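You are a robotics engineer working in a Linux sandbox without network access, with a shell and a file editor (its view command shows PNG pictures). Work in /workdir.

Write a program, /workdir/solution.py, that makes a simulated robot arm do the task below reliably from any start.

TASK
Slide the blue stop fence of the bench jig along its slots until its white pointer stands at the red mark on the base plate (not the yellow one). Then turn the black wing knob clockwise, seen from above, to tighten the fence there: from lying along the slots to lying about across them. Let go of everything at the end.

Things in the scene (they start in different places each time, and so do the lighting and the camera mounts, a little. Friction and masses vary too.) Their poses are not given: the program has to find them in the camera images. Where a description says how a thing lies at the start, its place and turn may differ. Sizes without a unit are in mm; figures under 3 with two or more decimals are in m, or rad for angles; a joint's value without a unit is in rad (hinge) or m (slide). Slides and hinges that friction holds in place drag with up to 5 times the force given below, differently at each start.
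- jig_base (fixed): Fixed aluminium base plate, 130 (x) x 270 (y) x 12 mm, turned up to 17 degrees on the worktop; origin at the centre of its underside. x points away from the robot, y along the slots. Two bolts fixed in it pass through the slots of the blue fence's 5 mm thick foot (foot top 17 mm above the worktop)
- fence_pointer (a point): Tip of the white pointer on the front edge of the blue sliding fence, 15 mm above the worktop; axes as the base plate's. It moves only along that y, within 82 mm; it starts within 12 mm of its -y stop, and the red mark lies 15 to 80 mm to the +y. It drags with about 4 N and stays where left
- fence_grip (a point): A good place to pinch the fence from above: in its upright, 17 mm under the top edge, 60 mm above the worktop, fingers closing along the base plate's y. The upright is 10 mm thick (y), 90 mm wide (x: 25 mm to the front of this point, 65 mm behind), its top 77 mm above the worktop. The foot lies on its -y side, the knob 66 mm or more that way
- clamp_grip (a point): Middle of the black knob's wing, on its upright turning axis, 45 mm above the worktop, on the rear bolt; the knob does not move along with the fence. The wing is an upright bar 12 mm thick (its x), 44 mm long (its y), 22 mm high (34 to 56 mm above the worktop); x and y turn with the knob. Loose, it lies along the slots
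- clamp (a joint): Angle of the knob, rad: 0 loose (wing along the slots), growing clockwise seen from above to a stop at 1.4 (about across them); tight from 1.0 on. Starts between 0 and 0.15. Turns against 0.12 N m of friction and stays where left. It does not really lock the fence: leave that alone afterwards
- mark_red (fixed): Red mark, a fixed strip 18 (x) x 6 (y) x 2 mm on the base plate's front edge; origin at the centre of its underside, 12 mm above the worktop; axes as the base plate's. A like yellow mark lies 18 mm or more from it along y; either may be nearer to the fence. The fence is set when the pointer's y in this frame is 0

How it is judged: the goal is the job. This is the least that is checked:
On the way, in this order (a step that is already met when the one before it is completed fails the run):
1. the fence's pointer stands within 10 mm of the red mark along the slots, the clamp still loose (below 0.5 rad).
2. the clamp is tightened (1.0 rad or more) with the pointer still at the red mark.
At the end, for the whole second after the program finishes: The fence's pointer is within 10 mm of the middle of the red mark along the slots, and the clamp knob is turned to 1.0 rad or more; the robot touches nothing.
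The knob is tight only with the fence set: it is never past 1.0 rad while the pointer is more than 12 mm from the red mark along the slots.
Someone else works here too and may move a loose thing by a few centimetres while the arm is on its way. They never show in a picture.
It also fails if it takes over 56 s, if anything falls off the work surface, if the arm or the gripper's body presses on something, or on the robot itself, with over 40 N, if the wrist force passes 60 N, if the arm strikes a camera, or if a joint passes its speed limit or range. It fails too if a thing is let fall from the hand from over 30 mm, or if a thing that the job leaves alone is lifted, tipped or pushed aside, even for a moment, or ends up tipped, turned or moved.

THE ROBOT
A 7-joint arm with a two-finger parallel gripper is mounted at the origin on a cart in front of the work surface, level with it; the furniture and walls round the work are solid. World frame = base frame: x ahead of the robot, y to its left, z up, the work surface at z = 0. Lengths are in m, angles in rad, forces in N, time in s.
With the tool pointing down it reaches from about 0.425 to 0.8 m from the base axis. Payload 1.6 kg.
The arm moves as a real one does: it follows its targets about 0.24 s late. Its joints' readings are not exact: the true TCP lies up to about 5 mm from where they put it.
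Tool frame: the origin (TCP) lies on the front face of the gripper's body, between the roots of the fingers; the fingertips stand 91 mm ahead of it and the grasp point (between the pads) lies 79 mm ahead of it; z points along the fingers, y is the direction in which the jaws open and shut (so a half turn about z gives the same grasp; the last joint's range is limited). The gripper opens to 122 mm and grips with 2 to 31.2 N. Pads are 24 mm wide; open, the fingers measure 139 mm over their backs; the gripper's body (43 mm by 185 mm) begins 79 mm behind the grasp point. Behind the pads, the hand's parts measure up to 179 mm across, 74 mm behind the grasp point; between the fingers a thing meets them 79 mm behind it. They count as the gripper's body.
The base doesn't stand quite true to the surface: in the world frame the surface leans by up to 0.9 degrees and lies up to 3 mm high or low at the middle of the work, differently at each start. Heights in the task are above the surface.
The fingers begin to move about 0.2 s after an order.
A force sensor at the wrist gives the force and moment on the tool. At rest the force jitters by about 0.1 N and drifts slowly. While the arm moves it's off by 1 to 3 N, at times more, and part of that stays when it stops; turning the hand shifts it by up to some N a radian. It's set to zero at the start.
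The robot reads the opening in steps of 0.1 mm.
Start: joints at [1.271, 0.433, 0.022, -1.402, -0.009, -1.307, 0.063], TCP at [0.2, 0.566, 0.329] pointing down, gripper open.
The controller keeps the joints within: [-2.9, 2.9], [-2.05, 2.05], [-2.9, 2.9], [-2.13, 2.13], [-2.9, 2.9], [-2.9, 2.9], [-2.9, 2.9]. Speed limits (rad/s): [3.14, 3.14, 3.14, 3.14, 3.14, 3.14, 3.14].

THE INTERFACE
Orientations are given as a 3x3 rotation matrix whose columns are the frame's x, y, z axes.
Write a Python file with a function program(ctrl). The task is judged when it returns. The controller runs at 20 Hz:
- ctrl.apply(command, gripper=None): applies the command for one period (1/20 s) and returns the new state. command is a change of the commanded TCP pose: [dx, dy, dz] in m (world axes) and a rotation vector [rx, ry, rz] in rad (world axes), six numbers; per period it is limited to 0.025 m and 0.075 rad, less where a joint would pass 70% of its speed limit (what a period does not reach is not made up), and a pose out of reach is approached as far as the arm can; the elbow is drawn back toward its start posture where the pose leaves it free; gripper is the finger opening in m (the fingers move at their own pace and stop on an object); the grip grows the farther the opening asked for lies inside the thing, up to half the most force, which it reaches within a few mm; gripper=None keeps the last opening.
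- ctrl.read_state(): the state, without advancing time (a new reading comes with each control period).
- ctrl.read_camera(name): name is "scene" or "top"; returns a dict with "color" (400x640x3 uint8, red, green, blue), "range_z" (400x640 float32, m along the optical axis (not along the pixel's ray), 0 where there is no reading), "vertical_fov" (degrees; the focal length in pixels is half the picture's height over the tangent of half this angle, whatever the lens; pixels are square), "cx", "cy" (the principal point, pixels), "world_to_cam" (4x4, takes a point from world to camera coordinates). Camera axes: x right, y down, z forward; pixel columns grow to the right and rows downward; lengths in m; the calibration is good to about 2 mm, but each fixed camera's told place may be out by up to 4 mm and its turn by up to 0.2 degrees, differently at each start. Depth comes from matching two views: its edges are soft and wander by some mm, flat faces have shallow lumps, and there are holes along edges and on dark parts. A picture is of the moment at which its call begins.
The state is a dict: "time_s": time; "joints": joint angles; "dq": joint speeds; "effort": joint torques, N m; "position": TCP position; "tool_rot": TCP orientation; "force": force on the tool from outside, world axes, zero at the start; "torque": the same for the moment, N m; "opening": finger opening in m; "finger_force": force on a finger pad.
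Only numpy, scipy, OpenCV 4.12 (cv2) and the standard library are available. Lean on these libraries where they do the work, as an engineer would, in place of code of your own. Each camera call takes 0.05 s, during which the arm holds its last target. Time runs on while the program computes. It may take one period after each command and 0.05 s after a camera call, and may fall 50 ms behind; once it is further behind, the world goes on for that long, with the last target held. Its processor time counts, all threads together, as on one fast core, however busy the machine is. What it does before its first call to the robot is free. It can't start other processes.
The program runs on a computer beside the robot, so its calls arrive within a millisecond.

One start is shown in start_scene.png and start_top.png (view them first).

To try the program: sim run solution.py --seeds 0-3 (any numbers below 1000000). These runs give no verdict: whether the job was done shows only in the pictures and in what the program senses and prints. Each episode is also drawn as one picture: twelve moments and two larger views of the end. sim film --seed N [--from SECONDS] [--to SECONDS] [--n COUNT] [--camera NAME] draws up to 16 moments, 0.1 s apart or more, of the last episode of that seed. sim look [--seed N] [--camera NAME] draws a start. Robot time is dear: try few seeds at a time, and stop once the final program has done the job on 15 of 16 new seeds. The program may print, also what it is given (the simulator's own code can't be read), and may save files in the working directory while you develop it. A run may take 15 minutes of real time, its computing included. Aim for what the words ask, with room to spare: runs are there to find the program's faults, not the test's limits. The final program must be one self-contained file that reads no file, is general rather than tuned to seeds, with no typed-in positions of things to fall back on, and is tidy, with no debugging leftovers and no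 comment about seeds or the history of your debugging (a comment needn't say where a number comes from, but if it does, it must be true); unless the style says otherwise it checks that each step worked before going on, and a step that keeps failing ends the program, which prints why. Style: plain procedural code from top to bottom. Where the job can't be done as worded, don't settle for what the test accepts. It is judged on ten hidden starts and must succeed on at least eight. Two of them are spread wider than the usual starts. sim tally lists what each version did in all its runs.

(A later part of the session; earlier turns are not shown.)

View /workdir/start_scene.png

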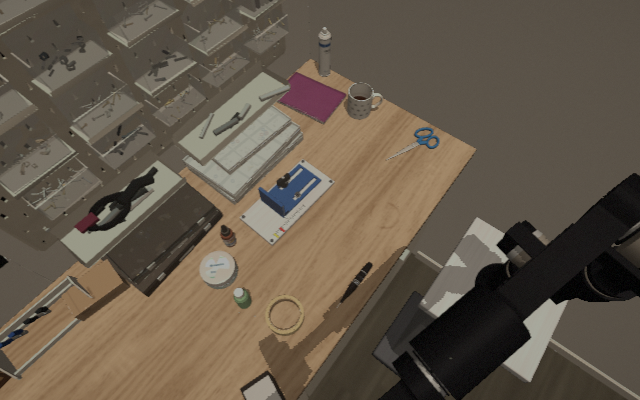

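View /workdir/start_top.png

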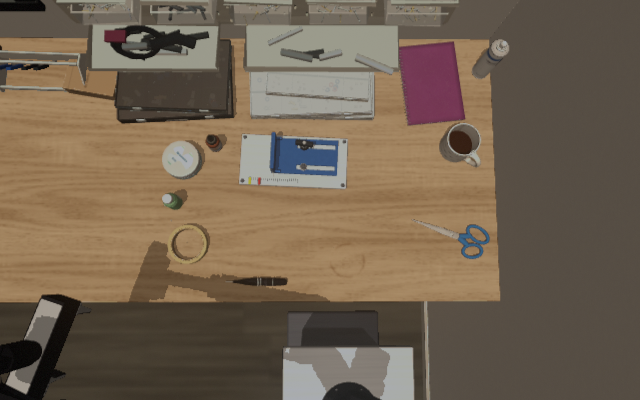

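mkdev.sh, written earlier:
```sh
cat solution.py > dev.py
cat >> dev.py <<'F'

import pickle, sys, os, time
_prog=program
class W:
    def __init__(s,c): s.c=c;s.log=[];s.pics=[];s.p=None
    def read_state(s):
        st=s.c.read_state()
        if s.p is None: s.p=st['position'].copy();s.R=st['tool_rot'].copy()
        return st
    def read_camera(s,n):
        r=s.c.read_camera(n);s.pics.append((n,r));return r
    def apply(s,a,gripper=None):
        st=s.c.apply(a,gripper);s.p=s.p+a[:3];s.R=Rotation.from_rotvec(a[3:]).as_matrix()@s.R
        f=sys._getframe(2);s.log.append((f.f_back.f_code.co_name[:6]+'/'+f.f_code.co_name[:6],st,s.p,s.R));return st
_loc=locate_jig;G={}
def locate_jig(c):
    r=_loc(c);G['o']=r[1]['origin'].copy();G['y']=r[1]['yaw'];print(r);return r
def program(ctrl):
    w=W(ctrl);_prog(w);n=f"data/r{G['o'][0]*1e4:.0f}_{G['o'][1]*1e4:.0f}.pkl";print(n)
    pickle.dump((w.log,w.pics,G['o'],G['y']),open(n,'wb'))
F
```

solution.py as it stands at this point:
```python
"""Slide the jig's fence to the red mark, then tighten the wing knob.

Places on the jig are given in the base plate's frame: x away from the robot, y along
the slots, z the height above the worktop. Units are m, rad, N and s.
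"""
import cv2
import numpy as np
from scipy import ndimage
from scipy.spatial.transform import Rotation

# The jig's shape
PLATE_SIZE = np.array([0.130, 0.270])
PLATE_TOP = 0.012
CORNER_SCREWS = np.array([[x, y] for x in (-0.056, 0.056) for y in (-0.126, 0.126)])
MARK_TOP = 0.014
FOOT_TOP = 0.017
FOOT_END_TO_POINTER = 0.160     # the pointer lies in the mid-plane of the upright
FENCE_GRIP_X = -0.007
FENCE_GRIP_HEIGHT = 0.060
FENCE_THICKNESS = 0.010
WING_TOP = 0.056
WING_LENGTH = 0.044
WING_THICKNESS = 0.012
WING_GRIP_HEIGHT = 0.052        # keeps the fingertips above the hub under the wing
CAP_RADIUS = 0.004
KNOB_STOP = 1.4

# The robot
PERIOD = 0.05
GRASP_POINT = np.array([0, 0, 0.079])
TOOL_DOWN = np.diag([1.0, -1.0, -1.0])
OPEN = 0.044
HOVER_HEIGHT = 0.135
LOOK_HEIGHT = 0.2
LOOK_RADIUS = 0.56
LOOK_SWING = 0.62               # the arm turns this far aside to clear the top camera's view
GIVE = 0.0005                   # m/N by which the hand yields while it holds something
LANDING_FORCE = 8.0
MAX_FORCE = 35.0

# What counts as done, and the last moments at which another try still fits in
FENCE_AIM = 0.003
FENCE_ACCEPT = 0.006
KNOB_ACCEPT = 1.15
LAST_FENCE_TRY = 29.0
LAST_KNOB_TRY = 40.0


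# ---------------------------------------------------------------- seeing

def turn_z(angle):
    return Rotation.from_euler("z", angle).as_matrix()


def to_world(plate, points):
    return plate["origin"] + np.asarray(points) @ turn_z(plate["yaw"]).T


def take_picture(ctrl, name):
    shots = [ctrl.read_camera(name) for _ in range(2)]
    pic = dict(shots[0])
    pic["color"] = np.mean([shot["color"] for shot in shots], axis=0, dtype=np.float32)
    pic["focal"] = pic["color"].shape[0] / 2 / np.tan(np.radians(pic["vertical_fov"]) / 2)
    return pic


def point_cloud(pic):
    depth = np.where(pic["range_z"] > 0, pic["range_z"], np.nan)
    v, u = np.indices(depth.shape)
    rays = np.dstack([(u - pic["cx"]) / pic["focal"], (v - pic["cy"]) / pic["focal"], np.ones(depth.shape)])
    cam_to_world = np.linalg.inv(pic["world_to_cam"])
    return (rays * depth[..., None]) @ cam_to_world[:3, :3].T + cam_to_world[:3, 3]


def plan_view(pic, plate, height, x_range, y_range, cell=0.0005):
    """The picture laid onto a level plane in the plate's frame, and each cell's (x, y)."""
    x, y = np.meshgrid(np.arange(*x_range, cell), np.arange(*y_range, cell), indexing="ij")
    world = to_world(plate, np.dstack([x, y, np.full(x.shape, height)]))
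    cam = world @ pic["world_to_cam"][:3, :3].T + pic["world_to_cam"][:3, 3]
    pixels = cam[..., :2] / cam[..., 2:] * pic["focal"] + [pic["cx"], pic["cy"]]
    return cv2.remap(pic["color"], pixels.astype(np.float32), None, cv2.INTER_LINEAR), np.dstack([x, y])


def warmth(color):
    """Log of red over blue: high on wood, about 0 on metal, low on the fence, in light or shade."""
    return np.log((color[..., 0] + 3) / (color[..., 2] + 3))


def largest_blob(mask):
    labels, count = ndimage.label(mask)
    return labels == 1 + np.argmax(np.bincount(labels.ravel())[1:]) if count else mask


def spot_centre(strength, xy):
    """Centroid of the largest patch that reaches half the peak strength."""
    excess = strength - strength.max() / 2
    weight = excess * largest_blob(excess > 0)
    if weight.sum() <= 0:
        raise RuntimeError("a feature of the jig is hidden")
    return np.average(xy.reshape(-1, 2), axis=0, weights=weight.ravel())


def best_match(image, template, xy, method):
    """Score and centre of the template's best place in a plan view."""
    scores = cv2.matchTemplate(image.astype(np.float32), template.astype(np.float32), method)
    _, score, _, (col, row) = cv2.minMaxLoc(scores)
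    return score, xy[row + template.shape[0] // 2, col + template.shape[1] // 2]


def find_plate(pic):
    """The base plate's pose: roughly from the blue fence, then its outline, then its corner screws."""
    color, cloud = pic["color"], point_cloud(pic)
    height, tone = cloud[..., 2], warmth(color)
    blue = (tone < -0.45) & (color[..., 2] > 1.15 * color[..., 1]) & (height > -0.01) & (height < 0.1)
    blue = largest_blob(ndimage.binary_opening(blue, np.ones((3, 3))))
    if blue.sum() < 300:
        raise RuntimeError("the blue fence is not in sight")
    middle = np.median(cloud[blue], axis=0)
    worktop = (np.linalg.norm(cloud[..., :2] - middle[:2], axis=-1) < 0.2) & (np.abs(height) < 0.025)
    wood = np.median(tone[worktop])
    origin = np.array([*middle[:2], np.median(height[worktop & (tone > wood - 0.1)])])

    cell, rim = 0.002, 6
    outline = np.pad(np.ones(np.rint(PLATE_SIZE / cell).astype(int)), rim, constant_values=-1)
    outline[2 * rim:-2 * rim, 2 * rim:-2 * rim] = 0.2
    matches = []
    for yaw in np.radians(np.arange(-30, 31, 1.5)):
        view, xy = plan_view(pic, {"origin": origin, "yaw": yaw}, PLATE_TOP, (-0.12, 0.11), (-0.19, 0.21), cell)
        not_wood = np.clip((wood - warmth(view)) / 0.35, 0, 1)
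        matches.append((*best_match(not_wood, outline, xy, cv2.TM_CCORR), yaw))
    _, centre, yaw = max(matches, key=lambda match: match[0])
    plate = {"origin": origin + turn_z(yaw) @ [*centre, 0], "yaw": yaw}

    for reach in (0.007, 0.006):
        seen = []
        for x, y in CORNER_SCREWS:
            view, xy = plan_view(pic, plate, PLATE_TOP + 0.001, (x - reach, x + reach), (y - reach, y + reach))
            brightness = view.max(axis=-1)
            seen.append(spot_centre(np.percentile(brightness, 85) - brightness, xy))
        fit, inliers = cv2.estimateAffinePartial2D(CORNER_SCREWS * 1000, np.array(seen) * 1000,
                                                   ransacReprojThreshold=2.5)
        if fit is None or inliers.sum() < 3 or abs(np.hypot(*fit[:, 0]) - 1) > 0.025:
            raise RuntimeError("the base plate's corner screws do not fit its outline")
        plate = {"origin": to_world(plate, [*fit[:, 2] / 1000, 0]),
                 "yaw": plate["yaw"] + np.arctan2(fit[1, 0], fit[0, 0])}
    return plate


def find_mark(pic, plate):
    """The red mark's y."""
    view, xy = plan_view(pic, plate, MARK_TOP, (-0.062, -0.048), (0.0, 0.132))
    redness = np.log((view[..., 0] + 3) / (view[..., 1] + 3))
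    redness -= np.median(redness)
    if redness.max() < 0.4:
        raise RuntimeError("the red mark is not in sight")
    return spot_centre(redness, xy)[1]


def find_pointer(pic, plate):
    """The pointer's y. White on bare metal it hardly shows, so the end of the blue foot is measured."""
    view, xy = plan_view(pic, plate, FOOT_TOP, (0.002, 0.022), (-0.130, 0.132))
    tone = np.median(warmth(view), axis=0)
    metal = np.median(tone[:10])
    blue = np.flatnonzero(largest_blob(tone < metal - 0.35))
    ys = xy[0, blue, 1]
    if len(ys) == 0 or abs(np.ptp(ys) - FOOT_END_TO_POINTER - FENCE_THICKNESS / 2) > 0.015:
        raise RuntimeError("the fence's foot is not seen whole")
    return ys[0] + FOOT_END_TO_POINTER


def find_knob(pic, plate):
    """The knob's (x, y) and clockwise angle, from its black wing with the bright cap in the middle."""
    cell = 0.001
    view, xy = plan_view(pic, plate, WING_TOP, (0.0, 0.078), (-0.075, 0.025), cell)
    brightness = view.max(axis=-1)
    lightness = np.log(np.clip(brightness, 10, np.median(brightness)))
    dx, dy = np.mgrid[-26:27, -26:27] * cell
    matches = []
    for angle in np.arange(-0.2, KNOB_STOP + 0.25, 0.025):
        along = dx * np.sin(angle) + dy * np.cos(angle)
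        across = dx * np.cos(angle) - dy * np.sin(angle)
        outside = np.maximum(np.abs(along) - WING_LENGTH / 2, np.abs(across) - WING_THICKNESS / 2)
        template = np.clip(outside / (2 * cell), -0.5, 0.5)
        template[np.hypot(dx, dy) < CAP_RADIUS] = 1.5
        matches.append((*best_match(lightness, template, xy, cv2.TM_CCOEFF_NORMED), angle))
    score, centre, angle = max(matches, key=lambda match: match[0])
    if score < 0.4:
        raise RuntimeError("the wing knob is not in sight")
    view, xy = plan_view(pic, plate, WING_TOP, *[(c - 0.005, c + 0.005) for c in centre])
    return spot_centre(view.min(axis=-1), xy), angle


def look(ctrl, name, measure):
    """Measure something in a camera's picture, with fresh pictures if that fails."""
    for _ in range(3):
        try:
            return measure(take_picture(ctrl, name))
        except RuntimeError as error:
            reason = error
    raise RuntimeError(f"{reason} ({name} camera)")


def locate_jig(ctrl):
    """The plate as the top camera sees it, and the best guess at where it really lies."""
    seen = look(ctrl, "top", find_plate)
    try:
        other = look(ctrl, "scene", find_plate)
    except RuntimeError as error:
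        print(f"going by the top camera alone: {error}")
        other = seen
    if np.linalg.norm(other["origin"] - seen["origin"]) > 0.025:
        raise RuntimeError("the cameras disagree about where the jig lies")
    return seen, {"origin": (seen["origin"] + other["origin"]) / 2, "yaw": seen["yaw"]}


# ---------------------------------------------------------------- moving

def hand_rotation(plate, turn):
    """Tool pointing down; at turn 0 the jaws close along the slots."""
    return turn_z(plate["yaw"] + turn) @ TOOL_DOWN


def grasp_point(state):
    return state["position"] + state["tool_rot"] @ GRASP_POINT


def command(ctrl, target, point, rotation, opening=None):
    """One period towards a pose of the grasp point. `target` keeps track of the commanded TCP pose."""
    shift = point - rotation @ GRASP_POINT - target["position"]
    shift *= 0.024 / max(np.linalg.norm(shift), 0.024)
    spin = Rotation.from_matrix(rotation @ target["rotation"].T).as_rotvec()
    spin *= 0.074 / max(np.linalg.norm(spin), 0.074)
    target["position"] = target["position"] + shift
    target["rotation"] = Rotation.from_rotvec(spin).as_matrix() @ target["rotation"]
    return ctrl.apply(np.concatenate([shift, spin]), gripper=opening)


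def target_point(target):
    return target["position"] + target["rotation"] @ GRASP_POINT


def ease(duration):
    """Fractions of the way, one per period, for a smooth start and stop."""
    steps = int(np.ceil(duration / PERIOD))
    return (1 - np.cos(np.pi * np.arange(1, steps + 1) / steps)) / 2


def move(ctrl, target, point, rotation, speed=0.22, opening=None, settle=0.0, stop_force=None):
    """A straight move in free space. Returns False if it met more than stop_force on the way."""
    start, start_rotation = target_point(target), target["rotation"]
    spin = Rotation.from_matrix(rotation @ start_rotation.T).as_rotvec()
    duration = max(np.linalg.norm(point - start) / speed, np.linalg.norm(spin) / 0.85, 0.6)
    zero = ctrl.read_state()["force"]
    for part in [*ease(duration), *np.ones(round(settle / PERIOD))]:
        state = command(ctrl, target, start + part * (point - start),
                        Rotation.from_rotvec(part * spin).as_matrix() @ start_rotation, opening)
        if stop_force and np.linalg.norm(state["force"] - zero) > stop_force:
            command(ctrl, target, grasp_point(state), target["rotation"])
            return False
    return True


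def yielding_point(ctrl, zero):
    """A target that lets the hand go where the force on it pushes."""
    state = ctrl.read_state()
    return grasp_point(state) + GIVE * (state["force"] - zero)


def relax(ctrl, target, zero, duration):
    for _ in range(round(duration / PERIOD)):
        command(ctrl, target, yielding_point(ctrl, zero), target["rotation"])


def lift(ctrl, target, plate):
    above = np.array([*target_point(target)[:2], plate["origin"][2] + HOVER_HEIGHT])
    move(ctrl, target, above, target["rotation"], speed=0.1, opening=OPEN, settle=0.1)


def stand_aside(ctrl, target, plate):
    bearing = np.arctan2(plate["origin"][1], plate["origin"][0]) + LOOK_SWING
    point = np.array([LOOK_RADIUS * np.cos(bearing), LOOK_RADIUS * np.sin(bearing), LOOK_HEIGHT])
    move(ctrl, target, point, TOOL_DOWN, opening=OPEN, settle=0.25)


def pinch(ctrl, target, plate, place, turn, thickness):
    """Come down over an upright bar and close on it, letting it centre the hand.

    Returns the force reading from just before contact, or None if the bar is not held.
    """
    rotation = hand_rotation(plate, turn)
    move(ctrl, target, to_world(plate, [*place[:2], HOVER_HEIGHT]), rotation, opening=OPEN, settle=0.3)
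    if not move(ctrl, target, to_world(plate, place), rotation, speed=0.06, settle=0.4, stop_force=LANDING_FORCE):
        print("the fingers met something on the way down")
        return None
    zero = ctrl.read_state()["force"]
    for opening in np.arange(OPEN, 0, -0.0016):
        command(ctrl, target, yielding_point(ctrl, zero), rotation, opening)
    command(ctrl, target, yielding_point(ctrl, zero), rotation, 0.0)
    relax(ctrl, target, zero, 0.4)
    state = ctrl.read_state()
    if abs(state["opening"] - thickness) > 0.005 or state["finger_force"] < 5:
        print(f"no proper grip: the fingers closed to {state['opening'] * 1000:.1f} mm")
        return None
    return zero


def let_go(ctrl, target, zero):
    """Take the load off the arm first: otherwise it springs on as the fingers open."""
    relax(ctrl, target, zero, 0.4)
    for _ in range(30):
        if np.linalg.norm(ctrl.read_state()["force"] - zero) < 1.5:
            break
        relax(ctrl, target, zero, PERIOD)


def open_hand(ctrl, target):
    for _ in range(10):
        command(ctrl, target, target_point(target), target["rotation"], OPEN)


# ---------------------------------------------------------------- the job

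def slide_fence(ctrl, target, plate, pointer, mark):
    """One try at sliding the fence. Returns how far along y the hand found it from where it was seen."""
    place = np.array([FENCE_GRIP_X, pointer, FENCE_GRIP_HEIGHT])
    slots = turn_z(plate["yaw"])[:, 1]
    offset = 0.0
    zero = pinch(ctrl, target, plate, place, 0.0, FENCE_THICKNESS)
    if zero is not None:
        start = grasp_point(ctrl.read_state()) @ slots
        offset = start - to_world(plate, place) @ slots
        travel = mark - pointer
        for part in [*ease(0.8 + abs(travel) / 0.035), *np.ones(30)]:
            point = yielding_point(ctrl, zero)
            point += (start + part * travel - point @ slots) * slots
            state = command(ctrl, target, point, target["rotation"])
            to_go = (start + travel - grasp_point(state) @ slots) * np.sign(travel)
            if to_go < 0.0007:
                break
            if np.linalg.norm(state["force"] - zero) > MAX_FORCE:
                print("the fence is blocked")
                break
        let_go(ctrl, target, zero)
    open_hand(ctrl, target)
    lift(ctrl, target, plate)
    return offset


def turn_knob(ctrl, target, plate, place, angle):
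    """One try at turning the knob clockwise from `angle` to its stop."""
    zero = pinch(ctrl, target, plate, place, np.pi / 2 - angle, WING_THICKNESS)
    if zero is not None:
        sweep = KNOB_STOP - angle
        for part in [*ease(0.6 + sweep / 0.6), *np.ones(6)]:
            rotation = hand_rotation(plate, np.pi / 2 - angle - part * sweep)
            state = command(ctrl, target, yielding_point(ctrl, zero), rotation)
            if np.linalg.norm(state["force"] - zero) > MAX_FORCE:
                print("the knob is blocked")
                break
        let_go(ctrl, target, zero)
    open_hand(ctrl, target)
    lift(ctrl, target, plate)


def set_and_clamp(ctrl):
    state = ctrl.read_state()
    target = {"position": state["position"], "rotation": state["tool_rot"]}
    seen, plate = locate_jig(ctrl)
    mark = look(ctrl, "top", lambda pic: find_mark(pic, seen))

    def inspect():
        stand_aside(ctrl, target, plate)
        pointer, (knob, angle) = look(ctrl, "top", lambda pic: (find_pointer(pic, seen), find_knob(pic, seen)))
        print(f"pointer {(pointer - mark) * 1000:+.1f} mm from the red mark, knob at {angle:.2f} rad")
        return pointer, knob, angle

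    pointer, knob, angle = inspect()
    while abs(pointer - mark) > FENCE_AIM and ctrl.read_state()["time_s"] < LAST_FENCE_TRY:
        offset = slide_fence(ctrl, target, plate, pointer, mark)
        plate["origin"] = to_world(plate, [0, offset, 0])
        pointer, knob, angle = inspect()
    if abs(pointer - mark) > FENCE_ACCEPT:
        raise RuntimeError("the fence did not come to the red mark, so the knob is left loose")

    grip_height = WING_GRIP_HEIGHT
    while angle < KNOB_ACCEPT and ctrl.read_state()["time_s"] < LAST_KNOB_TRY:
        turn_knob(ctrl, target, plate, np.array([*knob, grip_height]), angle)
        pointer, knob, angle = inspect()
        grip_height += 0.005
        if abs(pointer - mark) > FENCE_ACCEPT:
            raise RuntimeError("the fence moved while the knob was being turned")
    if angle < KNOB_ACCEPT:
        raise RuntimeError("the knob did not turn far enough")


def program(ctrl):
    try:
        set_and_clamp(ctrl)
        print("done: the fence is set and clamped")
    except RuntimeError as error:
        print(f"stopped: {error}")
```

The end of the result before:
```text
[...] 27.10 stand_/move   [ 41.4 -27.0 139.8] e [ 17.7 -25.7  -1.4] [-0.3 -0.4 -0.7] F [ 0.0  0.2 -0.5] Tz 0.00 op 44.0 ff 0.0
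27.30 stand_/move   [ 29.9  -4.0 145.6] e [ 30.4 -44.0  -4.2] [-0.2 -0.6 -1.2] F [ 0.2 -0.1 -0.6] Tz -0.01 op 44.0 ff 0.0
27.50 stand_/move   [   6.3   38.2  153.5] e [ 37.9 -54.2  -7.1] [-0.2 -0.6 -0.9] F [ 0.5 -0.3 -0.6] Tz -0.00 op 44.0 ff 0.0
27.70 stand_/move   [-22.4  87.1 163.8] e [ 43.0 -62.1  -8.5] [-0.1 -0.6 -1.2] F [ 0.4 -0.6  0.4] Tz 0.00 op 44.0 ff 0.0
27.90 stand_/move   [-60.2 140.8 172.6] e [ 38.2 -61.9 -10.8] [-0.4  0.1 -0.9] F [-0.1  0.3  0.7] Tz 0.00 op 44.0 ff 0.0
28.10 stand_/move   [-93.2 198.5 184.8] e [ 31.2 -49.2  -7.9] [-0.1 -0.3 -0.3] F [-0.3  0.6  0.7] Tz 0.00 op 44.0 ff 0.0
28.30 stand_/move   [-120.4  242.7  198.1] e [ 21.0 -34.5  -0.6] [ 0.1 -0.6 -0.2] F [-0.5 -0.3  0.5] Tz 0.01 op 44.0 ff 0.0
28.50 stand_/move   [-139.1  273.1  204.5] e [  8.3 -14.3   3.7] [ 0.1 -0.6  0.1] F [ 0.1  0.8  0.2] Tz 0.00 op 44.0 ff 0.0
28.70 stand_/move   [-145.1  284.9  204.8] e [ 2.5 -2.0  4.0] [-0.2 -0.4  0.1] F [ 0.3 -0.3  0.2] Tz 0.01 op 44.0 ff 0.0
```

```bash
cd /workdir; python3 - <<'E'
s=open('solution.py').read()
a=s.index('def yielding_point');b=s.index('def lift')
s=s[:a]+'''def yielding_point(ctrl, target, zero):
    """The next target of a hand that creeps away from the force on it."""
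    force = ctrl.read_state()["force"] - zero
    force -= np.clip(force, -FORCE_NOISE, FORCE_NOISE)
    return target_point(target) + YIELD_RATE * PERIOD * force


'''+s[b:]
a=s.index('def pinch');b=s.index('def set_and_clamp')
s=s[:a]+'''def pinch(ctrl, target, plate, place, turn, thickness):
    """Come down over an upright bar and close the jaws on it.

    Returns the unloaded force reading and where the bar stood when a finger first met it,
    or None if the bar is not held.
    """
    rotation = hand_rotation(plate, turn)
    move(ctrl, target, to_world(plate, [*place[:2], HOVER_HEIGHT]), rotation, opening=OPEN, settle=0.3)
    if not move(ctrl, target, to_world(plate, place), rotation, speed=0.06, settle=0.4, stop_force=LANDING_FORCE):
        print("the fingers met something on the way down")
        return None
    zero = np.mean([command(ctrl, target, target_point(target), rotation)["force"] for _ in range(4)], axis=0)
    jaws = rotation[:, 1]
    bar = None
    for opening in [*np.arange(OPEN, 0, -0.0016), *np.zeros(6)]:
        state = command(ctrl, target, yielding_point(ctrl, target, zero), rotation, opening)
        push = (state["force"] - zero) @ jaws
        if bar is None and (state["finger_force"] > 5 or state["finger_force"] > 0.2 and abs(push) > 1):
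            bar = grasp_point(state) + np.sign(push) * jaws * (state["opening"] - thickness) / 2
    if abs(state["opening"] - thickness) > 0.005 or state["finger_force"] <= 5:
        print(f"no proper grip: the fingers closed to {state['opening'] * 1000:.1f} mm")
        return None
    return zero, bar


def unload(ctrl, target, zero):
    """Take the load off the arm, which would otherwise spring on as the fingers open."""
    for count in range(30):
        state = command(ctrl, target, yielding_point(ctrl, target, zero), target["rotation"])
        if count >= 4 and np.abs(state["force"] - zero).max() < 1.5:
            break


def let_go(ctrl, target, plate):
    for _ in range(10):
        state = command(ctrl, target, target_point(target), target["rotation"], OPEN)
    above = np.array([*grasp_point(state)[:2], plate["origin"][2] + HOVER_HEIGHT])
    move(ctrl, target, above, target["rotation"], speed=0.1, settle=0.1)


# ---------------------------------------------------------------- the job

def slide_fence(ctrl, target, plate, pointer, mark):
    """One try at sliding the fence. Returns how far along y the hand found it from where it was seen."""
    place = np.array([FENCE_GRIP_X, pointer, FENCE_GRIP_HEIGHT])
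    slots = turn_z(plate["yaw"])[:, 1]
    offset = 0.0
    grip = pinch(ctrl, target, plate, place, 0.0, FENCE_THICKNESS)
    if grip:
        zero, upright = grip
        offset = (upright - to_world(plate, place)) @ slots
        goal = upright @ slots + mark - pointer
        start = here = grasp_point(ctrl.read_state()) @ slots
        way = np.sign(goal - start)
        # The arm is springy, so its target runs ahead by as much as the drag demands.
        lead = target_point(target) @ slots
        for _ in range(120):
            to_go = (goal - here) * way
            if to_go < 0.0006:
                break
            stuck = (here - start) * way < 0.0005
            lead += way * PERIOD * np.clip(1.5 * to_go, 0.025 if stuck else 0.008, SLIDE_SPEED)
            point = yielding_point(ctrl, target, zero)
            state = command(ctrl, target, point + (lead - point @ slots) * slots, target["rotation"])
            here = grasp_point(state) @ slots
            if np.linalg.norm(state["force"] - zero) > MAX_FORCE:
                print("the fence is blocked")
                break
        slack = target_point(target) + (here - lead) * slots
        for _ in range(3):
            command(ctrl, target, slack, target["rotation"])
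        unload(ctrl, target, zero)
    let_go(ctrl, target, plate)
    return offset


def turn_knob(ctrl, target, plate, place, angle):
    """One try at turning the knob clockwise from `angle` to its stop."""
    grip = pinch(ctrl, target, plate, place, np.pi / 2 - angle, WING_THICKNESS)
    if grip:
        zero, _ = grip
        sweep = KNOB_STOP - angle
        for part in [*ease(0.6 + sweep / 0.6), *np.ones(4)]:
            rotation = hand_rotation(plate, np.pi / 2 - angle - part * sweep)
            state = command(ctrl, target, yielding_point(ctrl, target, zero), rotation)
            if np.linalg.norm(state["force"] - zero) > MAX_FORCE:
                print("the knob is blocked")
                break
        unload(ctrl, target, zero)
    let_go(ctrl, target, plate)


'''+s[b:]
a=s.index('def lift');b=s.index('def stand_aside')
s=s[:a]+s[b:]
s=s.replace('''GIVE = 0.0005                   # m/N by which the hand yields while it holds something
''','''SLIDE_SPEED = 0.04
YIELD_RATE = 0.003              # m/s per N at which the hand gives way while it holds something
FORCE_NOISE = 0.7
''')
s=s.replace('''PERIOD = 0.05
''','''PERIOD = 0.05
START_TCP = np.array([0.2, 0.566, 0.329])
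''')
s=s.replace('''    state = ctrl.read_state()
    target = {"position": state["position"], "rotation": state["tool_rot"]}
''','''    target = start_target(ctrl)
''')
s=s.replace('''def command(''','''def start_target(ctrl):
    """The pose commanded at the start, which the arm holds only to within some mm."""
    state = ctrl.read_state()
    at_start = np.linalg.norm(state["position"] - START_TCP) < 0.02
    heading = np.arctan2(state["tool_rot"][1, 0], state["tool_rot"][0, 0])
    return {"position": START_TCP if at_start else state["position"], "rotation": turn_z(heading) @ TOOL_DOWN}


def command(''')
open('solution.py','w').write(s)
E
sed -i "s/s.p=st\['position'\].copy();s.R=st\['tool_rot'\].copy()/s.p=START_TCP.copy();s.R=start_target(s.c)['rotation']/" mkdev.sh
sh mkdev.sh; sim run dev.py --seeds 1,4,5
```

```text
seed 1: ran (28.1 s, 0.15 s of it while the program computed)
  peaks (forces smoothed over 0.04 s; joint_speed as a share of its limit): {'wrist_N': 11.4, 'joint_speed': 0.56}
  printed:
    ({'origin': array([5.78131543e-01, 3.70603265e-03, 3.61762648e-04]), 'yaw': np.float64(0.2675819283394923)}, {'origin': array([ 0.58119665,  0.00158214, -0.00271572]), 'yaw': np.float64(0.2675819283394923)})
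    pointer -52.2 mm from the red mark, knob at -0.03 rad
    pointer +1.3 mm from the red mark, knob at 0.02 rad
    pointer +1.3 mm from the red mark, knob at 1.45 rad
    done: the fence is set and clamped
    data/r5812_16.pkl
seed 4: ran (29.01 s, 0.16 s of it while the program computed)
  peaks (forces smoothed over 0.04 s; joint_speed as a share of its limit): {'wrist_N': 12.03, 'joint_speed': 0.48}
  printed:
    ({'origin': array([ 0.58825344,  0.08706414, -0.00076265]), 'yaw': np.float64(-0.2546157573039784)}, {'origin': array([0.58990369, 0.08688996, 0.00099772]), 'yaw': np.float64(-0.2546157573039784)})
    pointer -58.3 mm from the red mark, knob at 0.17 rad
    pointer +0.7 mm from the red mark, knob at 0.17 rad
    pointer +0.7 mm from the red mark, knob at 1.37 rad
    done: the fence is set and clamped
    data/r5899_869.pkl
seed 5: ran (34.65 s, 0.15 s of it while the program computed)
  peaks (forces smoothed over 0.04 s; joint_speed as a share of its limit): {'wrist_N': 15.97, 'joint_speed': 0.33}
  printed:
    ({'origin': array([ 0.58474172,  0.05088588, -0.00394816]), 'yaw': np.float64(-0.1323990303852671)}, {'origin': array([ 0.58632476,  0.05203201, -0.00094745]), 'yaw': np.float64(-0.1323990303852671)})
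    pointer -24.7 mm from the red mark, knob at 0.12 rad
    pointer +3.8 mm from the red mark, knob at 0.12 rad
    pointer -4.2 mm from the red mark, knob at 0.12 rad
    pointer +10.8 mm from the red mark, knob at 0.12 rad
    stopped: the fence did not come to the red mark, so the knob is left loose
    data/r5863_520.pkl
seed 1 drawn, picture: /workdir/pics/film_13_1.png
seed 4 drawn, picture: /workdir/pics/film_13_4.png
seed 5 drawn, picture: /workdir/pics/film_13_5.png
3 run
```

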